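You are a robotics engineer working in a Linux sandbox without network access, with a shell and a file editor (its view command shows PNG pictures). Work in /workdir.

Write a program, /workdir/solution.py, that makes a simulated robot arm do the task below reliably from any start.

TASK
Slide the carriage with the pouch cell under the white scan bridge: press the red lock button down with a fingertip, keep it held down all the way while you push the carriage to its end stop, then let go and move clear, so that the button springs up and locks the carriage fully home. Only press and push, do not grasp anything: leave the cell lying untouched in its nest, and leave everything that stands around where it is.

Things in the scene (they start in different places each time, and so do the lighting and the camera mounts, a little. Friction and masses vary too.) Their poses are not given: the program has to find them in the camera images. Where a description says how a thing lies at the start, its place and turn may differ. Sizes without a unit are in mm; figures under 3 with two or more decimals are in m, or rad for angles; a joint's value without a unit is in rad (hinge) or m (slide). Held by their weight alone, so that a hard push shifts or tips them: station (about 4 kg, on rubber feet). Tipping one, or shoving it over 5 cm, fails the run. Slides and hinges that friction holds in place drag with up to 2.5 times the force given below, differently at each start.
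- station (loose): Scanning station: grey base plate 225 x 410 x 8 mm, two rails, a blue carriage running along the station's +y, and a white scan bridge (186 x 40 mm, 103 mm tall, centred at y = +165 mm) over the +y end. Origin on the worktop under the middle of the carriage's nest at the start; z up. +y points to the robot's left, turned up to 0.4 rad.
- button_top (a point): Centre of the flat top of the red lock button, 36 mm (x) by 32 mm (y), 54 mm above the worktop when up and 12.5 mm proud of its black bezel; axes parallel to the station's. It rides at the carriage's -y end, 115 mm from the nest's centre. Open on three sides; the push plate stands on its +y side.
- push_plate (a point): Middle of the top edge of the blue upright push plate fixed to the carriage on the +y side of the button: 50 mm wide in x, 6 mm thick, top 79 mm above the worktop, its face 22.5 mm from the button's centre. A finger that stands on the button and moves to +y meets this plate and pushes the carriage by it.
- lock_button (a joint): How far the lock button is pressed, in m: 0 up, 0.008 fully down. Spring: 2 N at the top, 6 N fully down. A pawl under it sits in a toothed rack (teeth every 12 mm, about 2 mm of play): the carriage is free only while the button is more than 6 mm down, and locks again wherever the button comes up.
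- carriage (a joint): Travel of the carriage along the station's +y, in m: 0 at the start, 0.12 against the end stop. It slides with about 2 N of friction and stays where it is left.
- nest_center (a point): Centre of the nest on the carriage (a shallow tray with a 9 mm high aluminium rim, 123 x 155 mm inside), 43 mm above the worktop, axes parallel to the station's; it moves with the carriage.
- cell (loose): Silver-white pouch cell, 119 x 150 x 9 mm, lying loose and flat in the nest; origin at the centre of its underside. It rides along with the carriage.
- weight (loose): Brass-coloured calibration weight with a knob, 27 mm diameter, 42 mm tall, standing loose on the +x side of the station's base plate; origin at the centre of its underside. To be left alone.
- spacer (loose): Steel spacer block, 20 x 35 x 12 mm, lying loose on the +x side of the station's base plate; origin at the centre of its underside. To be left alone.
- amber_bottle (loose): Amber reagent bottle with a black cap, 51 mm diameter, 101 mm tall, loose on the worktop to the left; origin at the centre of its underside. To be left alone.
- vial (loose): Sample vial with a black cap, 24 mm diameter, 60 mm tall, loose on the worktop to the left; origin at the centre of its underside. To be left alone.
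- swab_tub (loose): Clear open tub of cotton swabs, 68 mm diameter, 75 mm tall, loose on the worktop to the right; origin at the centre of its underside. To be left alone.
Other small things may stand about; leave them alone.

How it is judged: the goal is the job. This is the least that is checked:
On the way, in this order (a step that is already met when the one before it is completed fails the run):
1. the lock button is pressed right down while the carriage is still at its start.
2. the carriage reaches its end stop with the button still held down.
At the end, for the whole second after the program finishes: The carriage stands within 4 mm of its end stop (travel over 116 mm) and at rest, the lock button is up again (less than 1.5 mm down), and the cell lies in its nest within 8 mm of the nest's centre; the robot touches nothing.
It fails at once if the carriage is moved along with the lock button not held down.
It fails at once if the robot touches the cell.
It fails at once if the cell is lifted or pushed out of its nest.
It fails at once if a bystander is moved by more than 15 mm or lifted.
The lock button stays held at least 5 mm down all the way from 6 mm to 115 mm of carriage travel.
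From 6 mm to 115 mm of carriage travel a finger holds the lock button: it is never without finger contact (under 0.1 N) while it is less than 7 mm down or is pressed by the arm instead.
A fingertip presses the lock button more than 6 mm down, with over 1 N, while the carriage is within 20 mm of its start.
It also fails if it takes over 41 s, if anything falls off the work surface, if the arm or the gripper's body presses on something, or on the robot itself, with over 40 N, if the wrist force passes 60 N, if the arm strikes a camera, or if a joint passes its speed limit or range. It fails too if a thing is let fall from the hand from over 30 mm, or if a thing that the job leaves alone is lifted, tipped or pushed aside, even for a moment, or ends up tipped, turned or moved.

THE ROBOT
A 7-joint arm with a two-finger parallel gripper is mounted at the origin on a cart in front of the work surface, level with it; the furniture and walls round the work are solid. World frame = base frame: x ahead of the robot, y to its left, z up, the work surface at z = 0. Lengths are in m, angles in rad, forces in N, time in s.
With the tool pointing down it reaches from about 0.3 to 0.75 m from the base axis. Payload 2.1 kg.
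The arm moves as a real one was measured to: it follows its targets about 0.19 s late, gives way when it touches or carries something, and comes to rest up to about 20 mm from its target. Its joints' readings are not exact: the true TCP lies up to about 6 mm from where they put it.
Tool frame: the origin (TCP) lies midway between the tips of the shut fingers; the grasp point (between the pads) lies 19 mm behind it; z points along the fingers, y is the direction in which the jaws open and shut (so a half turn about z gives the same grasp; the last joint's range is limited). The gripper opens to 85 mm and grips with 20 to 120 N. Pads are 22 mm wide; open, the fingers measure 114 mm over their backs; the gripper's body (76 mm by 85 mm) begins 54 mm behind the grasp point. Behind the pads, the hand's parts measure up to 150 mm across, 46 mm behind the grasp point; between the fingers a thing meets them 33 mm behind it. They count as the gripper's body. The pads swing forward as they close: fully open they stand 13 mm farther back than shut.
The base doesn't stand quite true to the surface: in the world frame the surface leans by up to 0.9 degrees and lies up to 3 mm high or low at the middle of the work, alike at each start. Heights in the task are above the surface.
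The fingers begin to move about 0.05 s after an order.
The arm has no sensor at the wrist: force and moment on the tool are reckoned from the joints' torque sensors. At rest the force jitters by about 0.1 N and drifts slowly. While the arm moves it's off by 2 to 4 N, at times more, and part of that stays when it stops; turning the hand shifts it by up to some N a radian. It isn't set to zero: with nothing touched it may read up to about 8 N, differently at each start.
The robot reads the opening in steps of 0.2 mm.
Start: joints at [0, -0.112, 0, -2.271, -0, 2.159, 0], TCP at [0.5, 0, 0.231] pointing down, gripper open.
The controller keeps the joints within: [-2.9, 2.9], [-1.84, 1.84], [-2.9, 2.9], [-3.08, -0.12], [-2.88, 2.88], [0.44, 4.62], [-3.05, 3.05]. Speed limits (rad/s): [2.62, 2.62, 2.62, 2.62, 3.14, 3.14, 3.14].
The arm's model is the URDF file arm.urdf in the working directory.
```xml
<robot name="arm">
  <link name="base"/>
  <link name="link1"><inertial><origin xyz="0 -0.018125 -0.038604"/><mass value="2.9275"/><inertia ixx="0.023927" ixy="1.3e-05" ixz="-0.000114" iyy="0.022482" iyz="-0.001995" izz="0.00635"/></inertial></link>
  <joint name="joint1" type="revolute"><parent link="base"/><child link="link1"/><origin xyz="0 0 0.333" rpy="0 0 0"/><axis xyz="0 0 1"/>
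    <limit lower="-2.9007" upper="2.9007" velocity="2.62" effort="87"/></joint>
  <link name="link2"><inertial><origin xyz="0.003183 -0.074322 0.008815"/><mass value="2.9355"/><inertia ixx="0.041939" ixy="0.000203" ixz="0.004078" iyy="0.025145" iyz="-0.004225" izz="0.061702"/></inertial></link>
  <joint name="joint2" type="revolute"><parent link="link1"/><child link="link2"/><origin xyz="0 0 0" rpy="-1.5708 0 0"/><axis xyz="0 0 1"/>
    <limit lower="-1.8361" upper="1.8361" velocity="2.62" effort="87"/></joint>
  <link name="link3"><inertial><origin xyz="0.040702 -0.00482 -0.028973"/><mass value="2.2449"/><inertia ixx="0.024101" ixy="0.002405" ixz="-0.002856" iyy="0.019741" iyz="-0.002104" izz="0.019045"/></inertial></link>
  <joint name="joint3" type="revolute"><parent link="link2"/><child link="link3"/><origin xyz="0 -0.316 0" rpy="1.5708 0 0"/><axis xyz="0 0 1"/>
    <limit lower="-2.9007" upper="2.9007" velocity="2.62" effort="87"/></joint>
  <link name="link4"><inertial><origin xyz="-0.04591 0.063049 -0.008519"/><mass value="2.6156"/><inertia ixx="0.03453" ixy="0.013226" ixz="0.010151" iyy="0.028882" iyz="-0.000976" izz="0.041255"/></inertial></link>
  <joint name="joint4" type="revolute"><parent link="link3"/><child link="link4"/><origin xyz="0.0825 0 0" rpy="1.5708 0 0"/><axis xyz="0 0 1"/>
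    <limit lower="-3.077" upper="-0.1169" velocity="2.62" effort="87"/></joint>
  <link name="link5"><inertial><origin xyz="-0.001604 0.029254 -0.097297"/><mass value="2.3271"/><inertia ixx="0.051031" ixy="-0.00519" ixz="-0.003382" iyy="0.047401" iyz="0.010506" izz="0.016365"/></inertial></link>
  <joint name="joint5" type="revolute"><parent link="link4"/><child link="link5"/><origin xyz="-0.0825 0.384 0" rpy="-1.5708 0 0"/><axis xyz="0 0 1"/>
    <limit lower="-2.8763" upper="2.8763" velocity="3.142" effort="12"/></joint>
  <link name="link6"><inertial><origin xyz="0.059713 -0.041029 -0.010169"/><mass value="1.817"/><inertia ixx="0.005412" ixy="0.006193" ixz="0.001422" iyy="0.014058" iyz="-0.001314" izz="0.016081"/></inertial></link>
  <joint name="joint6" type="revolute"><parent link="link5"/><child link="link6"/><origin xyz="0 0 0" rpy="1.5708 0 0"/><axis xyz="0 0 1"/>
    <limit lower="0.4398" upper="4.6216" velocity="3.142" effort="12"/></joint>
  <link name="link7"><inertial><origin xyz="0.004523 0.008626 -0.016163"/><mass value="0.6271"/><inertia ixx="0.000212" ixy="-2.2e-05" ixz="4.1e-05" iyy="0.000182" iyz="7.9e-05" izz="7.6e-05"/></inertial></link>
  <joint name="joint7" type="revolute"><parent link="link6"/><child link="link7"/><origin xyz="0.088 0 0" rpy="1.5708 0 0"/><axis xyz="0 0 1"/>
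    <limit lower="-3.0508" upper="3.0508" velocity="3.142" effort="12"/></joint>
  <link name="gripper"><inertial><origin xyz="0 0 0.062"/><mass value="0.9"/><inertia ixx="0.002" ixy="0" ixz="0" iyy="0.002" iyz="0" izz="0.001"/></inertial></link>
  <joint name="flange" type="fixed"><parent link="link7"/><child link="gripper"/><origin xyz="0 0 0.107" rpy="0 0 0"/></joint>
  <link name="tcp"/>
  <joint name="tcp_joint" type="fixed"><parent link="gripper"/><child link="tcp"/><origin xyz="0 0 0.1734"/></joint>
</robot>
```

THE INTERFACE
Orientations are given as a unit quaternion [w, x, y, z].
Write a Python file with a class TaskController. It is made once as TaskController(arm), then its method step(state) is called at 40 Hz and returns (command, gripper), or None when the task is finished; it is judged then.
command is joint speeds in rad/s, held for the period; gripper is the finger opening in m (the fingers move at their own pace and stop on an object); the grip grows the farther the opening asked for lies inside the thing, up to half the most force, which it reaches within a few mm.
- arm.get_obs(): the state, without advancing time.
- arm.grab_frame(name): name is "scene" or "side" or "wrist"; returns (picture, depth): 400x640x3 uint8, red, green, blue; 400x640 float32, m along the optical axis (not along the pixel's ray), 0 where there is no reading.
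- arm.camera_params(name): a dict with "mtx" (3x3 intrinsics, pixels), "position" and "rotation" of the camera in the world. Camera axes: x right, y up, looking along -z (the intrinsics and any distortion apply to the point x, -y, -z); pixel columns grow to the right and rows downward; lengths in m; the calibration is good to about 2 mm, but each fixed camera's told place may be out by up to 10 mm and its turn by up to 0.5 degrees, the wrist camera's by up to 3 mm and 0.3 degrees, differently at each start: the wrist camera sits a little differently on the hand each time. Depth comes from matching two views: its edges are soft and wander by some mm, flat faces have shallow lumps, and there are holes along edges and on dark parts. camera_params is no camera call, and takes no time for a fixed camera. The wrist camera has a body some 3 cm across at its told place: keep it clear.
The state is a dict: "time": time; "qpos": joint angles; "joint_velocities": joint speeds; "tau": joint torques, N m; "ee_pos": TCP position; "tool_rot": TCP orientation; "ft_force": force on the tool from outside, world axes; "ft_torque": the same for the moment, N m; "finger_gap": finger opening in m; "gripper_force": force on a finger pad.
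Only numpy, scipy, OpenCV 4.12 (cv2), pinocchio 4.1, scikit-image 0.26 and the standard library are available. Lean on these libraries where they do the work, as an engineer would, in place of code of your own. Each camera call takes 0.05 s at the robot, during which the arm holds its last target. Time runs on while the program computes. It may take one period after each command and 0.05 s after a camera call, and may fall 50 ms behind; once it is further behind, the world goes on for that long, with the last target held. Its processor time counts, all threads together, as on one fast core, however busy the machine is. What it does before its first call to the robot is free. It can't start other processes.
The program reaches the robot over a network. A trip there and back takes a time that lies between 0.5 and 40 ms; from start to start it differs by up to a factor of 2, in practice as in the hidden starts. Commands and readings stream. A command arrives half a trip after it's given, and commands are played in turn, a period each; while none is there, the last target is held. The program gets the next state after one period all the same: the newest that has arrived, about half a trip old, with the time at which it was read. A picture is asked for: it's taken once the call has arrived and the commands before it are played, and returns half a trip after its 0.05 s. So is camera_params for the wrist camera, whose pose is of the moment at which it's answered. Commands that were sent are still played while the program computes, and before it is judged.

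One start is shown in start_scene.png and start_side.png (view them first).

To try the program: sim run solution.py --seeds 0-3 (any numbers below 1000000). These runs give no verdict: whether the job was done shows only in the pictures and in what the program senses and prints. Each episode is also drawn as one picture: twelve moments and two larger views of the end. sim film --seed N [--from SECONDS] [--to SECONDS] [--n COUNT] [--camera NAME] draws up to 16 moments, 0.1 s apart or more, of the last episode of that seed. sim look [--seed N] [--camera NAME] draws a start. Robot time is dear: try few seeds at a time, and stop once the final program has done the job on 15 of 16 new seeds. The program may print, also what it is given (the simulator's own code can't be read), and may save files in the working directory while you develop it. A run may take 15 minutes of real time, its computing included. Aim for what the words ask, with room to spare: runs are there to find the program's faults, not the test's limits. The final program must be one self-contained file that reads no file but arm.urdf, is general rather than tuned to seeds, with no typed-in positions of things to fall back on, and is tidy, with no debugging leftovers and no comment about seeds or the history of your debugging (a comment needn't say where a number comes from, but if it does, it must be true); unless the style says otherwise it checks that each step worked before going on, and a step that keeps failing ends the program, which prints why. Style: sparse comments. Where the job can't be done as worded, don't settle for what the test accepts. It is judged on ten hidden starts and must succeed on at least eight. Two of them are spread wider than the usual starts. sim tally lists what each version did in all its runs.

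View /workdir/start_scene.png

View /workdir/start_side.png

```bash
cd /workdir; ls -la; sim --help; sim run --help; nproc
```

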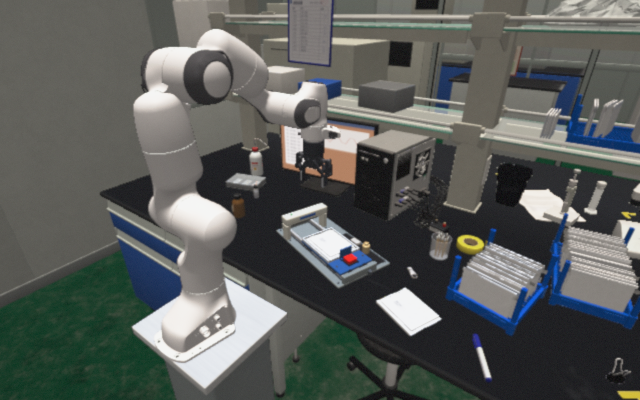

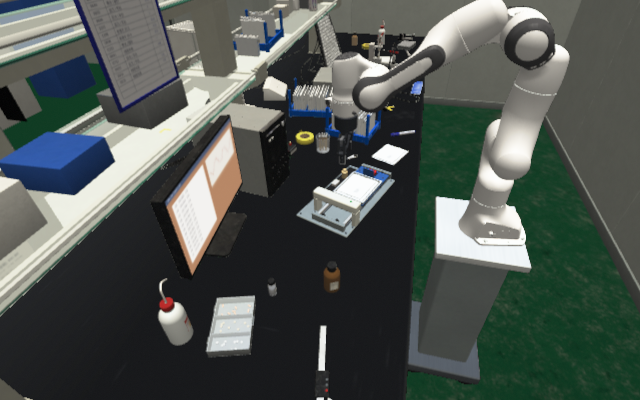

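```text
total 720
drwxr-xr-x  3 agent agent   4096 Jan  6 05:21 .
drwxr-xr-x 23 root  root    4096 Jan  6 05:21 ..
-rw-r--r--  1 agent agent   3548 Jan  1  1970 arm.urdf
drwxr-xr-x  2 agent agent   4096 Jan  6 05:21 pics
-rw-r--r--  1 agent agent 391632 Jan  1  1970 start_scene.png
-rw-r--r--  1 agent agent 326862 Jan  1  1970 start_side.png
usage: sim [-h] {run,look,film,tally} ...

positional arguments:
  {run,look,film,tally}

options:
  -h, --help            show this help message and exit
usage: sim run [-h] [--seeds SEEDS] [--film] program

positional arguments:
  program

options:
  -h, --help     show this help message and exit
  --seeds SEEDS
  --film
4
```

```bash
cd /workdir; mkdir -p dev; cat > dev/probe.py <<'E'
import numpy as np, pickle, time, os
class TaskController:
    def __init__(s, arm):
        s.arm=arm
    def step(s, st):
        print(st)
        d={'st':st}
        for n in ['scene','side','wrist']:
            d[n]=(s.arm.grab_frame(n), s.arm.camera_params(n)); print(n,d[n][1])
        pickle.dump(d,open('/workdir/dev/p_%d.pkl'%time.time_ns(),'wb'))
        return None
E
sim run dev/probe.py --seeds 0-1; ls dev pics; sim look --help; sim film --help
```

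```text
seed 0: ran (1.52 s)
  peaks (forces smoothed over 0.04 s; joint_speed as a share of its limit): {'wrist_N': 0.04, 'joint_speed': 0.0}
  printed:
    {'time': 0.0, 'qpos': array([-1.56884059e-05, -1.02580301e-01,  2.99091502e-05, -2.26997976e+00,
           -3.03349276e-07,  2.15925590e+00,  2.95077301e-05]), 'joint_velocities': array([-0.00084377, -0.00044633, -0.00028435,  0.00017532,  0.00041187,
            0.00121004, -0.0002385 ]), 'tau': array([ -1.08580938, -29.50023015,  -1.18093595,  24.32531216,
             0.41059428,   2.47077956,  -0.10650328]), 'ee_pos': array([4.99436426e-01, 6.64381191e-06, 2.27182719e-01]), 'tool_rot': array([ 1.74586770e-06,  9.99991710e-01, -7.64357200e-06, -4.07176465e-03]), 'ft_force': array([ 1.63024649,  1.87414162, -3.05886227]), 'ft_torque': array([ 0.16828653, -0.24314985, -0.06181801]), 'gripper_force': 0.0, 'finger_gap': 0.08541}
    scene {'mtx': array([[362.16330258,   0.        , 316.16262459],
           [  0.        , 362.16330258, 205.78064228],
           [  0.        ,   0.        ,   1.        ]]), 'position': array([-0.44484486, -0.71303677,  0.77372592]), 'rotation': array([ 0.76164742,  0.45962511, -0.21621528, -0.40235423])}
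    side {'mtx': array([[357.54632164,   0.        , 322.2855087 ],
           [  0.        , 357.54632164, 199.96117789],
           [  0.        ,   0.        ,   1.        ]]), 'position': array([0.30721225, 1.06780983, 0.886549  ]), 'rotation': array([-0.10961665, -0.05676353,  0.43551189,  0.89167903])}
    wrist {'mtx': array([[393.36759348,   0.        , 322.57671   ],
           [  0.        , 393.36759348, 190.53412198],
           [  0.        ,   0.        ,   1.        ]]), 'position': array([ 0.41641385, -0.00086611,  0.37102454]), 'rotation': array([ 0.6979269 , -0.11454189, -0.11428216,  0.69765162])}
seed 1: ran (1.52 s)
  peaks (forces smoothed over 0.04 s; joint_speed as a share of its limit): {'wrist_N': 0.04, 'joint_speed': 0.0}
  printed:
    {'time': 0.0, 'qpos': array([ 3.25894448e-06, -1.02562937e-01,  3.48538662e-06, -2.26999862e+00,
            5.04904434e-06,  2.15930602e+00, -7.94309149e-06]), 'joint_velocities': array([-7.28237273e-04, -1.52929915e-04,  1.22294792e-03,  8.58787659e-04,
            5.11042872e-04,  6.10359563e-04, -1.21541760e-05]), 'tau': array([  1.35729654, -28.55576882,   1.26178288,  24.0653034 ,
             0.69993301,   2.76871742,  -0.26694497]), 'ee_pos': array([4.99440593e-01, 4.25240917e-06, 2.27169861e-01]), 'tool_rot': array([-1.91815771e-06,  9.99991739e-01,  5.92382592e-06, -4.06481851e-03]), 'ft_force': array([-0.06879256, -2.68446067, -0.81299219]), 'ft_torque': array([-0.04491996,  0.05106512, -0.20921795]), 'gripper_force': 0.0, 'finger_gap': 0.08541}
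    scene {'mtx': array([[362.16330258,   0.        , 316.16262459],
           [  0.        , 362.16330258, 205.78064228],
           [  0.        ,   0.        ,   1.        ]]), 'position': array([-0.42694875, -0.6934756 ,  0.77261497]), 'rotation': array([ 0.76636053,  0.45785891, -0.2247215 , -0.39058547])}
    side {'mtx': array([[357.54632164,   0.        , 322.2855087 ],
           [  0.        , 357.54632164, 199.96117789],
           [  0.        ,   0.        ,   1.        ]]), 'position': array([0.32501983, 1.0722202 , 0.91017838]), 'rotation': array([-0.1022286 , -0.04993384,  0.43031192,  0.89548176])}
    wrist {'mtx': array([[393.36759348,   0.        , 322.57671   ],
           [  0.        , 393.36759348, 190.53412198],
           [  0.        ,   0.        ,   1.        ]]), 'position': array([ 0.41641391, -0.00086435,  0.37102574]), 'rotation': array([ 0.69792682, -0.11454197, -0.11428226,  0.69765167])}
2 run
dev:
p_1799212932313595387.pkl
p_1799212932337799773.pkl
probe.py

pics:
usage: sim look [-h] [--seed SEED] [--camera CAMERA]

options:
  -h, --help       show this help message and exit
  --seed SEED
  --camera CAMERA
usage: sim film [-h] [--seed SEED] [--from START] [--to STOP] [--n N]
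                [--camera CAMERA]

options:
  -h, --help       show this help message and exit
  --seed SEED
  --from START
  --to STOP
  --n N
  --camera CAMERA
```

```bash
cd /workdir; cat > dev/show.py <<'E'
import pickle,glob,cv2,numpy as np
rows=[]
for f in sorted(glob.glob('dev/p_*.pkl')):
    d=pickle.load(open(f,'rb')); (im,dp),c=d['wrist']
    dv=cv2.applyColorMap(np.clip((dp-0.25)/0.25*255,0,255).astype('u1'),cv2.COLORMAP_TURBO); dv[dp==0]=0
    rows.append(np.hstack([im[...,::-1],dv]))
cv2.imwrite('dev/a.png',np.vstack(rows))
E
python3 dev/show.py; ls pics
```

View /workdir/dev/a.png

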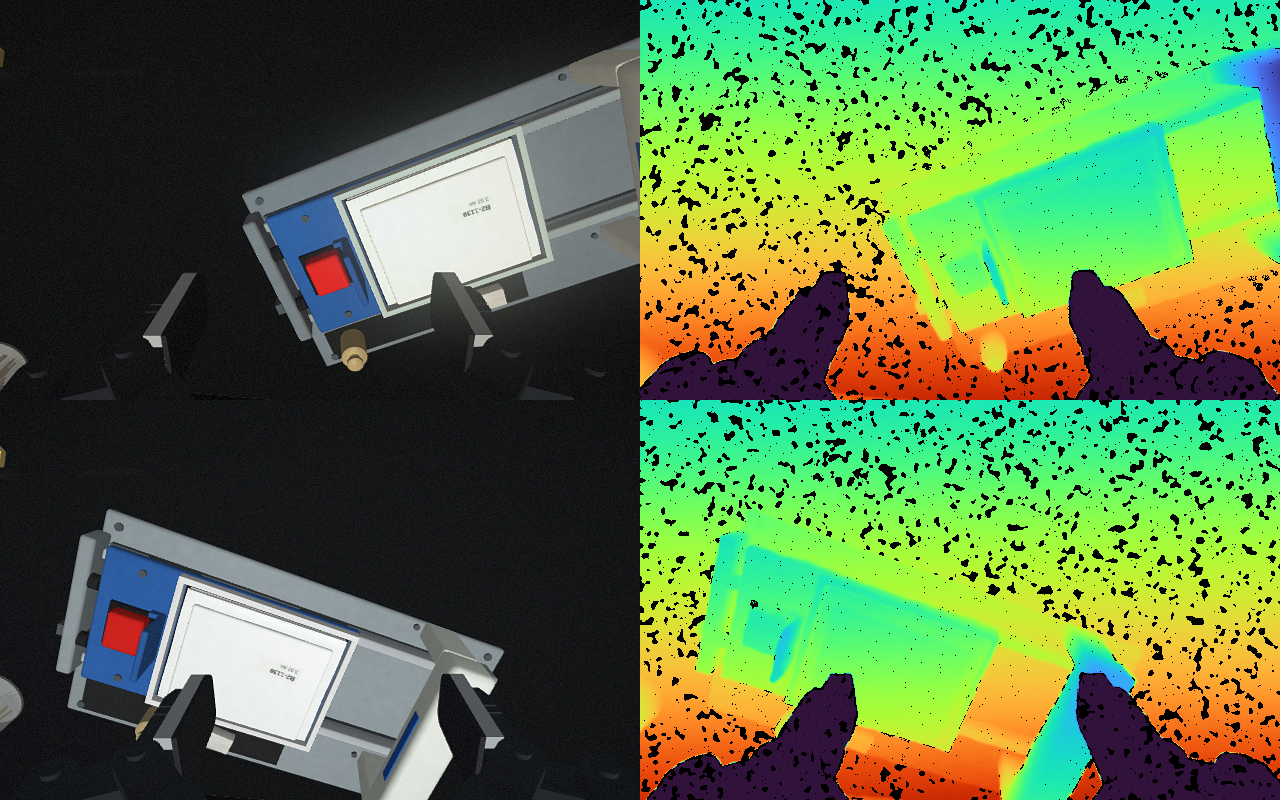

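```bash
cd /workdir; cat > solution.py <<'E'
"""Press the lock button with the shut fingers and slide the carriage home under the scan bridge."""
from collections import deque

import cv2
import numpy as np
import pinocchio as pin
from scipy.spatial.transform import Rotation

DT = 0.025
LAG_STEPS = 8
MAX_JOINT_SPEED = 1.5
UP = np.array([0.0, 0.0, 1.0])

BUTTON_SIZE = (0.036, 0.032)
BUTTON_HEIGHT = 0.054
BUTTON_STROKE = 0.008
TRAVEL = 0.120

LOOK_HEIGHT = 0.10
HOVER_HEIGHT = 0.040
HOLD_FORCE = 14.0
STOP_FORCE = 13.0


class Failure(Exception):
    pass


def rotation_of(wxyz):
    return Rotation.from_quat(np.roll(wxyz, -1)).as_matrix()


def station_axes(yaw):
    return Rotation.from_euler("z", yaw).as_matrix()


def hand_rotation(yaw):
    """Fingers down with the pads' edges facing the push plate and the camera trailing."""
    across, along, _ = station_axes(yaw).T
    return np.column_stack([along, across, -UP])


class View:
    """One colour and depth picture, with its geometry in the world frame."""

    def __init__(self, frame, params):
        self.rgb, self.depth = frame
        self.mtx = np.asarray(params["mtx"])
        self.origin = np.asarray(params["position"])
        self.rot = rotation_of(params["rotation"]) @ np.diag([1.0, -1.0, -1.0])
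        r, g, b = cv2.split(cv2.GaussianBlur(self.rgb, (3, 3), 0).astype(np.float32))
        self.red = (r > 1.9 * np.maximum(g, b)) & (r > 50)
        self.blue = (b > 1.6 * r) & (b > 1.15 * g) & (b > 35)

    def rays(self, rows, cols):
        pixels = np.column_stack([cols, rows, np.ones(len(rows))])
        return pixels @ (self.rot @ np.linalg.inv(self.mtx)).T

    def points(self, mask):
        rows, cols = np.nonzero(mask & (self.depth > 0))
        return self.origin + self.rays(rows, cols) * self.depth[rows, cols, None]

    def on_level(self, mask, z):
        rays = self.rays(*np.nonzero(mask))
        return self.origin + rays * (z - self.origin[2]) / rays[:, 2:]

    def find_button(self):
        """Centre of the red, button-sized patch at button height that has blue all round it."""
        count, labels, stats, _ = cv2.connectedComponentsWithStats(self.red.astype(np.uint8))
        blue = self.points(self.blue)
        best, best_score = None, 0.0
        for label in range(1, count):
            if stats[label, cv2.CC_STAT_AREA] < 20:
                continue
            mask = labels == label
            shrink = 1 + 2 * int(np.sqrt(stats[label, cv2.CC_STAT_AREA]) / 5)
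            core = self.points(cv2.erode(mask.astype(np.uint8), np.ones((shrink, shrink))) > 0)
            if len(core) < 5:
                continue
            z = np.median(core[:, 2])
            if abs(z - BUTTON_HEIGHT) > 0.03:
                continue
            outline = (self.on_level(mask, z)[:, :2] * 1000).astype(np.float32)
            middle, sides, _ = cv2.minAreaRect(outline)
            if min(sides) < 20 or max(sides) > 65:
                continue
            centre = np.array([middle[0] / 1000, middle[1] / 1000, z])
            score = np.sum(np.linalg.norm(blue - centre, axis=1) < 0.07)
            if score > max(best_score, 0.7 * len(outline)):
                best, best_score = centre, score
        return best

    def top_down(self, image, centre, half, pitch, interpolation):
        """The picture warped onto the level through centre; columns run along x and rows along y."""
        corner = centre - [half, half, 0.0] - self.origin
        warp = self.mtx @ self.rot.T @ np.column_stack([[pitch, 0, 0], [0, pitch, 0], corner])
        size = int(2 * half / pitch)
        return cv2.warpPerspective(image, warp, (size, size), flags=interpolation | cv2.WARP_INVERSE_MAP)

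    def find_yaw(self, button):
        """The station's turn: the leading direction of its edges, which are all square to it."""
        half, pitch = 0.2, 0.001
        clear = cv2.dilate(((self.depth > 0) & (self.depth < 0.19)).astype(np.uint8), np.ones((15, 15))) == 0
        centre = button + [0.0, 0.08, 0.0]
        grey = cv2.cvtColor(self.rgb, cv2.COLOR_RGB2GRAY).astype(np.float32)
        grey = cv2.GaussianBlur(self.top_down(np.sqrt(grey), centre, half, pitch, cv2.INTER_LINEAR), (0, 0), 1.5)
        valid = self.top_down(clear.astype(np.uint8), centre, half, pitch, cv2.INTER_NEAREST)
        valid = cv2.erode(valid, np.ones((13, 13))) > 0
        slope = (cv2.Scharr(grey, -1, 1, 0) + 1j * cv2.Scharr(grey, -1, 0, 1))[valid]
        slope = slope[np.abs(slope) > np.percentile(np.abs(slope), 88)]
        angle, weight = np.angle(slope), np.abs(slope)
        yaw = np.angle(np.sum(weight * np.exp(4j * angle))) / 4
        for width in (0.15, 0.08, 0.05, 0.05):
            off = (angle - yaw + np.pi / 4) % (np.pi / 2) - np.pi / 4
            yaw += np.average(off, weights=weight * np.exp(-0.5 * (off / width) ** 2))
        return yaw

    def button_rise(self, button, yaw):
        """Height of the button over the blue deck on both sides of it."""
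        local = (self.points(self.blue) - button) @ station_axes(yaw)
        sides = [local[(np.abs(local[:, 0] - x) < 0.012) & (np.abs(local[:, 1]) < 0.014), 2] for x in (-0.048, 0.048)]
        if min(map(len, sides)) < 20:
            return None
        return -np.mean([np.median(side) for side in sides])


class TaskController:
    def __init__(self, arm):
        self.arm = arm
        self.model = pin.buildModelFromUrdf("arm.urdf")
        self.data = self.model.createData()
        self.tcp = self.model.getFrameId("tcp")
        self.state = arm.get_obs()
        self.q_ref = np.array(self.state["qpos"])
        self.q_rest = self.q_ref.copy()
        self.q_sent = self.q_ref.copy()
        self.trim = np.zeros(7)
        self.history = deque([self.q_ref.copy()] * LAG_STEPS, maxlen=LAG_STEPS)
        self.forces = deque(maxlen=4)
        self.force_zero = np.zeros(3)
        self.pos = np.array(self.state["ee_pos"])
        self.rot = rotation_of(self.state["tool_rot"])
        self.program = self.run()

    def step(self, state):
        self.state = state
        self.forces.append(np.array(state["ft_force"]))
        try:
            return next(self.program), 0.0
        except StopIteration:
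            return None
        except Failure as failure:
            print(f"Stopped: {failure}")
            return None

    @property
    def tip(self):
        return np.array(self.state["ee_pos"])

    @property
    def force(self):
        return np.mean(self.forces, axis=0) - self.force_zero

    def servo(self, trim_gain=0.0):
        """Joint speeds toward the pose (self.pos, self.rot); the trim takes up sag and friction."""
        for _ in range(2):
            jac = pin.computeFrameJacobian(self.model, self.data, self.q_ref, self.tcp, pin.LOCAL_WORLD_ALIGNED)
            pose = pin.updateFramePlacement(self.model, self.data, self.tcp)
            error = np.r_[self.pos - pose.translation, pin.log3(self.rot @ pose.rotation.T)]
            posture = 0.01 * (self.q_rest - self.q_ref) * [0, 0, 1, 0, 0, 0, 0]
            self.q_ref = self.q_ref + posture + jac.T @ np.linalg.solve(
                jac @ jac.T + 1e-5 * np.eye(6), error - jac @ posture)
        self.trim = np.clip(self.trim + trim_gain * DT * (self.history[0] - self.state["qpos"]), -0.08, 0.08)
        self.history.append(self.q_ref)
        speed = np.clip((self.q_ref + self.trim - self.q_sent) / DT, -MAX_JOINT_SPEED, MAX_JOINT_SPEED)
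        self.q_sent += speed * DT
        return speed

    def wait(self, seconds, trim_gain=0.0):
        for _ in range(round(seconds / DT)):
            yield self.servo(trim_gain)

    def move(self, pos, rot=None, speed=0.15, trim_gain=1.0):
        start, start_rot = self.pos, self.rot
        turn = np.zeros(3) if rot is None else pin.log3(rot @ start_rot.T)
        seconds = max(np.linalg.norm(pos - start) / speed, np.linalg.norm(turn) / 0.75, 0.6)
        for s in np.linspace(0, 1, round(seconds / DT) + 1)[1:]:
            s = s * s * (3 - 2 * s)
            self.pos, self.rot = start + s * (pos - start), pin.exp3(s * turn) @ start_rot
            yield self.servo(trim_gain)

    def settle(self, tolerance):
        for n in range(round(2.0 / DT)):
            yield self.servo(2.0)
            if n > 2 * LAG_STEPS and np.linalg.norm(self.tip - self.pos) < tolerance:
                break
        yield from self.wait(0.3)

    def look(self, camera):
        return View(self.arm.grab_frame(camera), self.arm.camera_params(camera))

    def locate(self):
        for camera in ("wrist", "scene", "side"):
            view = self.look(camera)
            button = view.find_button()
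            if button is not None:
                return button, view.find_yaw(button) if camera == "wrist" else 0.0
        raise Failure("no camera shows the lock button")

    def survey(self, button, yaw):
        """Measure the button from straight above, where its sides do not show."""
        yield from self.move(button + station_axes(yaw) @ [0.0, 0.075, LOOK_HEIGHT], hand_rotation(yaw))
        yield from self.settle(0.005)
        view = self.look("wrist")
        button = view.find_button()
        if button is None:
            raise Failure("the wrist camera does not show the lock button")
        yaw = view.find_yaw(button)
        return button, yaw, view.button_rise(button, yaw)

    def run(self):
        yield from self.wait(0.05)
        button, yaw = self.locate()
        print(button, yaw)
        button, yaw, rise = yield from self.survey(button, yaw)
        print(button, yaw, rise)
        yield from self.move(button + HOVER_HEIGHT * UP, hand_rotation(yaw))
        yield from self.settle(0.001)
        self.look("wrist")
        yield from self.move(button + 0.012 * UP, speed=0.04)
        yield from self.settle(0.001)
        self.look("wrist")
        self.force_zero = np.mean(self.forces, axis=0)
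        while self.force[2] < HOLD_FORCE and self.pos[2] > button[2] - 0.05:
            self.pos = self.pos - 0.012 * DT * UP
            yield self.servo()
        yield from self.wait(0.8)
        self.look("wrist")
        yield from self.move(self.pos + 0.08 * UP, speed=0.04, trim_gain=0)
        yield from self.wait(0.5)
E
cat > dev/wrap.py <<'E'
import sys
src=open(sys.argv[1] if len(sys.argv)>1 else 'solution.py').read()
src+='''
import pickle as _pk, time as _t
_Base=TaskController
class TaskController(_Base):
    def __init__(s,arm):
        s.log=[]; s.views=[]; super().__init__(arm)
    def look(s,c):
        v=super().look(c); s.views.append((c,s.state['time'],(v.rgb,v.depth),s.arm.camera_params(c) if c!='wrist' else dict(mtx=v.mtx,position=v.origin,rotation=np.roll(Rotation.from_matrix(v.rot@np.diag([1.,-1,-1])).as_quat(),1)),s.state)); return v
    def step(s,st):
        r=super().step(st)
        g=s.program; ph=[]
        while g is not None and g.gi_frame is not None: ph.append(g.gi_code.co_name); g=g.gi_yieldfrom
        s.log.append(dict(st,pos=s.pos.copy(),rot=s.rot.copy(),fz=s.force_zero.copy(),trim=s.trim.copy(),qs=s.q_sent.copy(),ph='/'.join(ph)))
        if r is None:
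            n='/workdir/dev/log_%d.pkl'%_t.time_ns(); print(n)
            _pk.dump((s.log,s.views),open(n,'wb'))
        return r
'''
open('dev/run.py','w').write(src)
E
cat > dev/t0.py <<'E'
import sys,pickle,glob,time; sys.path.insert(0,'.')
from solution import *
for f in sorted(glob.glob('dev/p_*.pkl')):
    d=pickle.load(open(f,'rb'))
    for c in ['wrist','scene','side']:
        t=time.time(); v=View(*d[c]); b=v.find_button(); y=v.find_yaw(b) if b is not None else None
        print(c,b,y,v.button_rise(b,y) if b is not None else None,time.time()-t)
E
python3 dev/t0.py; python3 -c "import matplotlib; print('mpl')"
```

```text
wrist [0.60153076 0.00285058 0.05573603] 0.3836536 0.01601641751610292 0.027600765228271484
scene [0.5961701  0.00570489 0.0533632 ] 0.38419303 None 0.01774120330810547
side None None None 0.0043489933013916016
wrist [ 0.5591969  -0.17296924  0.05774133] -0.35781664 0.01602905996246469 0.015532255172729492
scene [ 0.54219629 -0.18265164  0.0557274 ] -0.40331003 0.01609166117932817 0.012792348861694336
side None None None 0.004992485046386719
Traceback (most recent call last):
  File "<string>", line 1, in <module>
    import matplotlib; print('mpl')
    ^^^^^^^^^^^^^^^^^
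ModuleNotFoundError: No module named 'matplotlib'
```

```bash
cd /workdir; cat > dev/an.py <<'E'
import sys,pickle,glob,cv2,numpy as np; sys.path.insert(0,'.')
from solution import *
np.set_printoptions(precision=1,suppress=True,linewidth=200,formatter={'float':lambda x:'%6.1f'%x})
f=sorted(glob.glob('dev/log_*'))[int(sys.argv[1])]; step=int(sys.argv[2]); t0=float(sys.argv[3]) if len(sys.argv)>3 else 0
log,views=pickle.load(open(f,'rb'))
v=[View(x[2],x[3]) for x in views if x[0]=='wrist'][1]; b=v.find_button(); A=station_axes(v.find_yaw(b))
for l in log[::step]:
    if l['time']<t0: continue
    print('%5.2f'%l['time'],'tip',(l['ee_pos']-b)@A*1e3,'ref',(l['pos']-b)@A*1e3,'F',(l['ft_force']-l['fz'])@A,'rot',np.degrees(pin.log3(rotation_of(l['tool_rot'])@l['rot'].T))@A,l['ph'])
ims=[x[2][0][...,::-1] for x in views]
while len(ims)%2: ims.append(ims[0]*0)
cv2.imwrite('dev/a.png',np.vstack([np.hstack(ims[i:i+2]) for i in range(0,len(ims),2)]))
E
python3 dev/wrap.py; sim run dev/run.py --seeds 0; python3 dev/an.py -1 6
```

View /workdir/dev/a.png

```text
seed 0: ran (16.55 s)
  peaks (forces smoothed over 0.04 s; joint_speed as a share of its limit): {'wrist_N': 14.4, 'joint_speed': 0.42}
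  printed:
    [ 0.55915405 -0.17320259  0.05755371] -0.35800225
    [ 0.55758325 -0.17696877  0.05579536] -0.3581728 0.016001728219279573
    /workdir/dev/log_1799213086904091164.pkl
seed 0 drawn, picture: /workdir/pics/film_3_0.png
1 run
 0.00 tip [-116.5  145.4  171.4] ref [-116.5  145.4  171.4] F [   0.9    2.3   -3.1] rot [   0.0   -0.0    0.0] run/wait
 0.23 tip [-116.5  145.4  171.4] ref [-114.5  144.2  170.2] F [   0.8    2.2   -3.0] rot [  -0.0    0.0   -1.2] run/survey/move
 0.38 tip [-116.5  145.3  171.3] ref [-107.6  140.3  166.1] F [   0.9    2.2   -2.8] rot [  -0.0    0.0   -5.1] run/survey/move
 0.53 tip [-116.2  144.1  169.4] ref [ -96.7  134.1  159.6] F [  -0.0    2.9   -2.8] rot [  -0.1    0.2   -8.8] run/survey/move
 0.68 tip [-110.4  138.9  164.6] ref [ -83.0  126.3  151.4] F [  -1.5    2.9   -2.9] rot [  -0.0    0.2  -11.6] run/survey/move
 0.83 tip [ -98.3  130.3  157.5] ref [ -67.6  117.6  142.2] F [  -2.2    3.1   -1.9] rot [   0.0    0.2  -13.5] run/survey/move
 0.98 tip [ -82.3  120.1  148.4] ref [ -51.5  108.4  132.6] F [  -1.7    2.5   -3.0] rot [   0.0    0.1  -14.3] run/survey/move
 1.13 tip [ -65.0  110.0  138.0] ref [ -35.8   99.5  123.2] F [  -2.6    2.1   -3.4] rot [  -0.1    0.1  -14.0] run/survey/move
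 1.28 tip [ -47.7  100.4  127.4] ref [ -21.7   91.5  114.8] F [  -3.1    0.7   -2.0] rot [  -0.3    0.1  -12.8] run/survey/move
 1.43 tip [ -31.5   91.2  117.4] ref [ -10.3   85.0  108.0] F [  -3.8    0.8   -3.0] rot [  -0.5    0.2  -10.6] run/survey/move
 1.58 tip [ -17.3   82.9  108.8] ref [  -2.7   80.7  103.4] F [  -3.9    0.3   -2.9] rot [  -0.6    0.2   -7.4] run/survey/move
 1.73 tip [  -6.4   77.0  102.3] ref [   0.1   79.1  101.8] F [  -3.8   -0.2   -3.8] rot [  -0.7    0.3   -3.4] run/survey/move
 1.88 tip [   0.2   74.9   98.4] ref [   0.1   79.1  101.8] F [  -3.4   -0.7   -3.9] rot [  -0.6    0.3   -0.3] run/survey/settle
 2.03 tip [   2.7   76.4   97.8] ref [   0.1   79.1  101.8] F [  -3.4   -0.5   -4.3] rot [  -0.5    0.3    0.7] run/survey/settle
 2.18 tip [   3.4   78.8   98.8] ref [   0.1   79.1  101.8] F [  -3.7   -0.8   -4.8] rot [  -0.4    0.1    0.9] run/survey/settle
 2.33 tip [   3.6   79.8   99.1] ref [   0.1   79.1  101.8] F [  -3.8   -0.9   -5.0] rot [  -0.4    0.1    1.0] run/survey/settle/wait
 2.48 tip [   3.7   79.5   99.1] ref [   0.1   79.1  101.8] F [  -3.8   -1.1   -5.0] rot [  -0.3    0.1    1.0] run/survey/settle/wait
 2.72 tip [   3.7   79.3   99.1] ref [   0.1   69.1   94.0] F [  -3.8   -0.6   -5.0] rot [  -0.3    0.1    0.9] run/move
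 2.87 tip [   4.6   76.4   98.8] ref [   0.1   46.1   76.0] F [  -3.9    0.4   -4.0] rot [  -0.3    0.0    0.8] run/move
 3.02 tip [   6.8   62.0   90.9] ref [   0.0   20.5   56.0] F [  -3.2    0.8   -2.7] rot [  -0.1   -0.3    0.8] run/move
 3.17 tip [   6.8   35.0   71.1] ref [   0.0    2.7   42.1] F [  -2.7   -0.5   -3.7] rot [  -0.0   -0.3    0.6] run/move
 3.32 tip [   5.1    7.6   49.0] ref [   0.0    0.0   40.0] F [  -3.6   -1.8   -3.3] rot [  -0.0   -0.0    0.3] run/settle
 3.47 tip [   3.4   -5.5   36.2] ref [   0.0    0.0   40.0] F [  -4.7   -1.8   -3.2] rot [  -0.1    0.3    0.1] run/settle
 3.62 tip [   3.1   -5.0   34.5] ref [   0.0    0.0   40.0] F [  -4.5   -1.5   -2.8] rot [  -0.0    0.3    0.1] run/settle
 3.77 tip [   3.5   -3.0   34.6] ref [   0.0    0.0   40.0] F [  -4.6   -2.0   -3.3] rot [  -0.0    0.2    0.3] run/settle
 3.92 tip [   3.6   -1.4   35.0] ref [   0.0    0.0   40.0] F [  -4.6   -2.2   -3.8] rot [   0.0    0.2    0.4] run/settle
 4.07 tip [   4.1   -0.6   36.3] ref [   0.0    0.0   40.0] F [  -4.9   -1.8   -3.5] rot [   0.0    0.0    0.5] run/settle
 4.22 tip [   3.9   -0.2   37.9] ref [   0.0    0.0   40.0] F [  -4.3   -1.4   -3.9] rot [   0.1   -0.1    0.5] run/settle
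 4.37 tip [   2.8    0.1   39.1] ref [   0.0    0.0   40.0] F [  -4.2   -1.6   -4.6] rot [   0.1   -0.1    0.5] run/settle
 4.52 tip [   1.5    0.4   39.8] ref [   0.0    0.0   40.0] F [  -3.8   -1.7   -4.4] rot [   0.1   -0.1    0.5] run/settle
 4.67 tip [   0.5    0.7   40.1] ref [   0.0    0.0   40.0] F [  -3.7   -1.9   -4.5] rot [   0.1   -0.1    0.6] run/settle/wait
 4.82 tip [  -0.1    1.1   40.1] ref [   0.0    0.0   40.0] F [  -3.6   -1.8   -4.2] rot [   0.1   -0.0    0.6] run/settle/wait
 5.06 tip [  -0.3    1.4   40.1] ref [   0.0    0.0   39.6] F [  -3.7   -1.9   -4.3] rot [   0.1   -0.0    0.6] run/move
 5.21 tip [  -0.4    1.6   40.0] ref [   0.0    0.0   34.4] F [  -3.7   -2.0   -4.1] rot [   0.1   -0.0    0.6] run/move
 5.36 tip [  -1.3    1.7   39.0] ref [   0.0    0.0   26.0] F [  -3.6   -1.7   -3.3] rot [   0.1    0.0    0.7] run/move
 5.51 tip [  -3.2    1.8   35.7] ref [   0.0    0.0   17.6] F [  -3.5   -1.8   -2.9] rot [   0.2   -0.1    0.6] run/move
 5.66 tip [  -4.9    1.7   29.5] ref [   0.0    0.0   12.4] F [  -3.7   -1.6   -2.6] rot [   0.2   -0.2    0.6] run/move
 5.81 tip [  -5.4    1.4   21.4] ref [   0.0    0.0   12.0] F [  -3.9   -1.0   -3.0] rot [   0.2   -0.1    0.4] run/settle
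 5.96 tip [  -5.6    1.2   15.1] ref [   0.0    0.0   12.0] F [  -3.4   -1.5   -3.1] rot [   0.2   -0.0    0.3] run/settle
 6.11 tip [  -5.7    1.1   12.3] ref [   0.0    0.0   12.0] F [  -3.6   -1.0   -3.0] rot [   0.3    0.0    0.1] run/settle
 6.26 tip [  -5.6    1.0   11.8] ref [   0.0    0.0   12.0] F [  -3.5   -1.0   -3.1] rot [   0.3    0.0   -0.0] run/settle
 6.41 tip [  -5.1    1.0   12.2] ref [   0.0    0.0   12.0] F [  -3.6   -0.9   -3.4] rot [   0.4   -0.0   -0.1] run/settle
 6.56 tip [  -3.5    1.2   12.7] ref [   0.0    0.0   12.0] F [  -4.1   -1.2   -3.8] rot [   0.4   -0.1   -0.2] run/settle
 6.71 tip [  -1.8    1.3   12.6] ref [   0.0    0.0   12.0] F [  -4.5   -0.8   -3.9] rot [   0.4   -0.2   -0.2] run/settle
 6.86 tip [  -0.4    1.3   12.2] ref [   0.0    0.0   12.0] F [  -5.0   -0.8   -3.8] rot [   0.4   -0.3   -0.2] run/settle
 7.01 tip [   0.5    1.0   11.7] ref [   0.0    0.0   12.0] F [  -4.9   -0.8   -3.6] rot [   0.3   -0.3   -0.2] run/settle
 7.16 tip [   1.0    0.7   11.4] ref [   0.0    0.0   12.0] F [  -5.0   -0.5   -3.5] rot [   0.2   -0.3   -0.1] run/settle
 7.31 tip [   1.3    0.4   11.4] ref [   0.0    0.0   12.0] F [  -4.7   -0.4   -3.8] rot [   0.1   -0.3   -0.1] run/settle
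 7.46 tip [   1.4    0.3   11.4] ref [   0.0    0.0   12.0] F [  -4.9   -0.5   -3.8] rot [   0.1   -0.3   -0.0] run/settle
 7.61 tip [   1.4    0.2   11.4] ref [   0.0    0.0   12.0] F [  -4.7   -0.3   -3.8] rot [   0.0   -0.3   -0.0] run/settle
 7.76 tip [   1.4    0.1   11.4] ref [   0.0    0.0   12.0] F [  -4.6   -0.2   -4.0] rot [   0.0   -0.3   -0.0] run/settle/wait
 7.91 tip [   1.4    0.1   11.4] ref [   0.0    0.0   12.0] F [  -4.6   -0.3   -3.9] rot [   0.0   -0.3    0.0] run/settle/wait
 8.14 tip [   1.4    0.1   11.4] ref [   0.0    0.0   11.4] F [   0.0    0.1    0.2] rot [   0.0   -0.3    0.0] run
 8.29 tip [   1.4    0.1   11.4] ref [   0.0    0.0    9.6] F [  -0.0    0.1    0.0] rot [   0.0   -0.3    0.0] run
 8.44 tip [   1.1    0.1   10.7] ref [   0.0    0.0    7.8] F [   0.0   -0.1    0.4] rot [   0.0   -0.3    0.0] run
 8.59 tip [   0.4    0.1    9.1] ref [   0.0    0.0    6.0] F [   0.8   -0.1    0.5] rot [   0.0   -0.1    0.0] run
 8.74 tip [  -0.5    0.0    7.2] ref [   0.0    0.0    4.2] F [   1.0   -0.4    0.8] rot [   0.0    0.1    0.0] run
 8.89 tip [  -1.1   -0.0    5.5] ref [   0.0    0.0    2.4] F [   1.0   -0.3    1.0] rot [  -0.0    0.2    0.0] run
 9.04 tip [  -1.5   -0.1    3.9] ref [   0.0    0.0    0.6] F [   1.0   -0.8    1.2] rot [  -0.0    0.4    0.0] run
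 9.19 tip [  -2.0   -0.1    2.3] ref [   0.0    0.0   -1.2] F [   1.0   -1.2    1.4] rot [  -0.0    0.5    0.0] run
 9.34 tip [  -2.4   -0.1    0.6] ref [   0.0    0.0   -3.0] F [   1.2   -0.7    1.6] rot [  -0.0    0.6    0.0] run
 9.49 tip [  -2.4   -0.1   -1.1] ref [   0.0    0.0   -4.8] F [   1.1   -1.0    1.2] rot [  -0.0    0.7    0.0] run
 9.64 tip [  -2.3   -0.1   -2.7] ref [   0.0    0.0   -6.6] F [   0.6   -1.3    3.1] rot [  -0.0    0.7    0.0] run
 9.79 tip [  -2.3   -0.1   -2.8] ref [   0.0    0.0   -8.4] F [   0.1   -1.3    3.3] rot [  -0.0    0.7    0.0] run
 9.94 tip [  -2.3   -0.1   -3.3] ref [   0.0    0.0  -10.2] F [   0.2   -1.4    3.9] rot [  -0.0    0.7   -0.0] run
10.09 tip [  -2.3   -0.1   -4.5] ref [   0.0    0.0  -12.0] F [  -0.3   -1.4    4.6] rot [  -0.0    0.7   -0.0] run
10.24 tip [  -2.3   -0.1   -5.7] ref [   0.0    0.0  -13.8] F [  -0.2   -1.4    5.2] rot [  -0.0    0.7   -0.0] run
10.39 tip [  -2.3   -0.0   -6.6] ref [   0.0    0.0  -15.6] F [  -0.5   -1.4    5.3] rot [  -0.0    0.7    0.0] run
10.54 tip [  -2.3   -0.0   -7.6] ref [   0.0    0.0  -17.4] F [  -0.7   -1.3    6.1] rot [  -0.0    0.7   -0.0] run
10.69 tip [  -2.3   -0.0   -8.6] ref [   0.0    0.0  -19.2] F [  -0.8   -1.2    6.8] rot [  -0.0    0.7   -0.0] run
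10.84 tip [  -2.3   -0.0   -9.6] ref [   0.0    0.0  -21.0] F [  -1.0   -1.3    7.4] rot [  -0.0    0.7   -0.0] run
10.99 tip [  -2.3   -0.0  -10.5] ref [   0.0    0.0  -22.8] F [  -2.5   -1.1   10.5] rot [  -0.0    0.7    0.0] run
11.14 tip [  -2.3   -0.1  -10.5] ref [   0.0    0.0  -24.6] F [  -2.6   -1.5   10.3] rot [  -0.0    0.7   -0.0] run
11.29 tip [  -2.3   -0.0  -10.6] ref [   0.0    0.0  -26.4] F [  -2.6   -1.4   10.4] rot [  -0.0    0.7   -0.0] run
11.44 tip [  -2.3   -0.0  -10.6] ref [   0.0    0.0  -28.2] F [  -2.8   -1.4   11.5] rot [  -0.0    0.7   -0.0] run
11.59 tip [  -2.4   -0.0  -10.6] ref [   0.0    0.0  -30.0] F [  -3.3   -1.3   12.8] rot [  -0.0    0.7   -0.0] run
11.74 tip [  -2.3   -0.0  -10.7] ref [   0.0    0.0  -31.8] F [  -3.7   -1.4   13.7] rot [  -0.0    0.7   -0.0] run
11.89 tip [  -2.3   -0.0  -10.7] ref [   0.0    0.0  -32.7] F [  -3.7   -1.4   14.7] rot [  -0.0    0.7   -0.0] run/wait
12.04 tip [  -2.3   -0.0  -10.7] ref [   0.0    0.0  -32.7] F [  -4.2   -1.4   15.3] rot [  -0.0    0.7   -0.0] run/wait
12.19 tip [  -2.3   -0.0  -10.7] ref [   0.0    0.0  -32.7] F [  -4.1   -1.3   15.1] rot [  -0.0    0.7   -0.0] run/wait
12.34 tip [  -2.3   -0.0  -10.7] ref [   0.0    0.0  -32.7] F [  -4.0   -1.4   15.1] rot [  -0.0    0.7   -0.0] run/wait
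12.49 tip [  -2.3   -0.0  -10.7] ref [   0.0    0.0  -32.7] F [  -4.1   -1.3   15.4] rot [  -0.0    0.7   -0.0] run/wait
12.64 tip [  -2.3   -0.0  -10.7] ref [   0.0    0.0  -32.7] F [  -4.1   -1.4   15.3] rot [  -0.0    0.7   -0.0] run/move
12.88 tip [  -2.3   -0.0  -10.7] ref [   0.0    0.0  -31.0] F [  -4.1   -1.3   15.2] rot [  -0.0    0.7   -0.0] run/move
13.03 tip [  -2.3   -0.1  -10.7] ref [   0.0    0.0  -27.0] F [  -4.2   -1.3   15.2] rot [  -0.0    0.7   -0.0] run/move
13.18 tip [  -2.3   -0.0  -10.7] ref [   0.0    0.0  -21.3] F [  -4.5   -1.3   14.8] rot [  -0.0    0.7   -0.0] run/move
13.33 tip [  -2.2   -0.0  -10.6] ref [   0.0    0.0  -14.1] F [  -4.9   -1.5   12.6] rot [  -0.0    0.6   -0.0] run/move
13.48 tip [  -2.1   -0.0  -10.4] ref [   0.0    0.0   -6.0] F [  -4.4   -1.3    8.6] rot [  -0.0    0.6   -0.0] run/move
13.63 tip [  -1.8    0.0   -9.8] ref [   0.0    0.0    2.8] F [  -4.5   -1.7    6.3] rot [  -0.0    0.6   -0.0] run/move
13.78 tip [   0.3    0.1   -5.6] ref [   0.0    0.0   11.8] F [  -2.1   -1.0    2.9] rot [  -0.0    0.2    0.0] run/move
13.93 tip [   5.0    0.4    1.4] ref [   0.0    0.0   20.6] F [  -0.1   -1.0   -0.1] rot [   0.0   -0.6    0.0] run/move
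14.08 tip [   8.0    0.5    8.2] ref [   0.0    0.0   28.7] F [  -0.1   -0.6   -0.4] rot [   0.0   -0.8    0.0] run/move
14.23 tip [   8.9    0.5   16.1] ref [   0.0    0.0   35.9] F [  -0.0   -1.0   -0.3] rot [   0.0   -0.8   -0.0] run/move
14.38 tip [   9.0    0.4   24.3] ref [   0.0    0.0   41.6] F [   0.5   -1.3   -0.5] rot [   0.0   -0.9   -0.0] run/move
14.53 tip [   8.9    0.3   31.5] ref [   0.0    0.0   45.6] F [   1.0   -1.4   -0.1] rot [   0.0   -0.9   -0.0] run/move
14.68 tip [   8.7    0.2   36.7] ref [   0.0    0.0   47.3] F [   0.7   -1.2   -1.1] rot [   0.0   -0.9   -0.0] run/move
14.83 tip [   8.6    0.2   39.7] ref [   0.0    0.0   47.3] F [   0.8   -1.5   -0.9] rot [   0.0   -0.9   -0.0] run/wait
14.98 tip [   8.6    0.2   40.3] ref [   0.0    0.0   47.3] F [   1.0   -1.3   -1.2] rot [   0.0   -0.9   -0.0] run/wait
15.13 tip [   8.5    0.1   40.3] ref [   0.0    0.0   47.3] F [   1.1   -1.3   -1.0] rot [   0.0   -0.9   -0.0] run/wait
```

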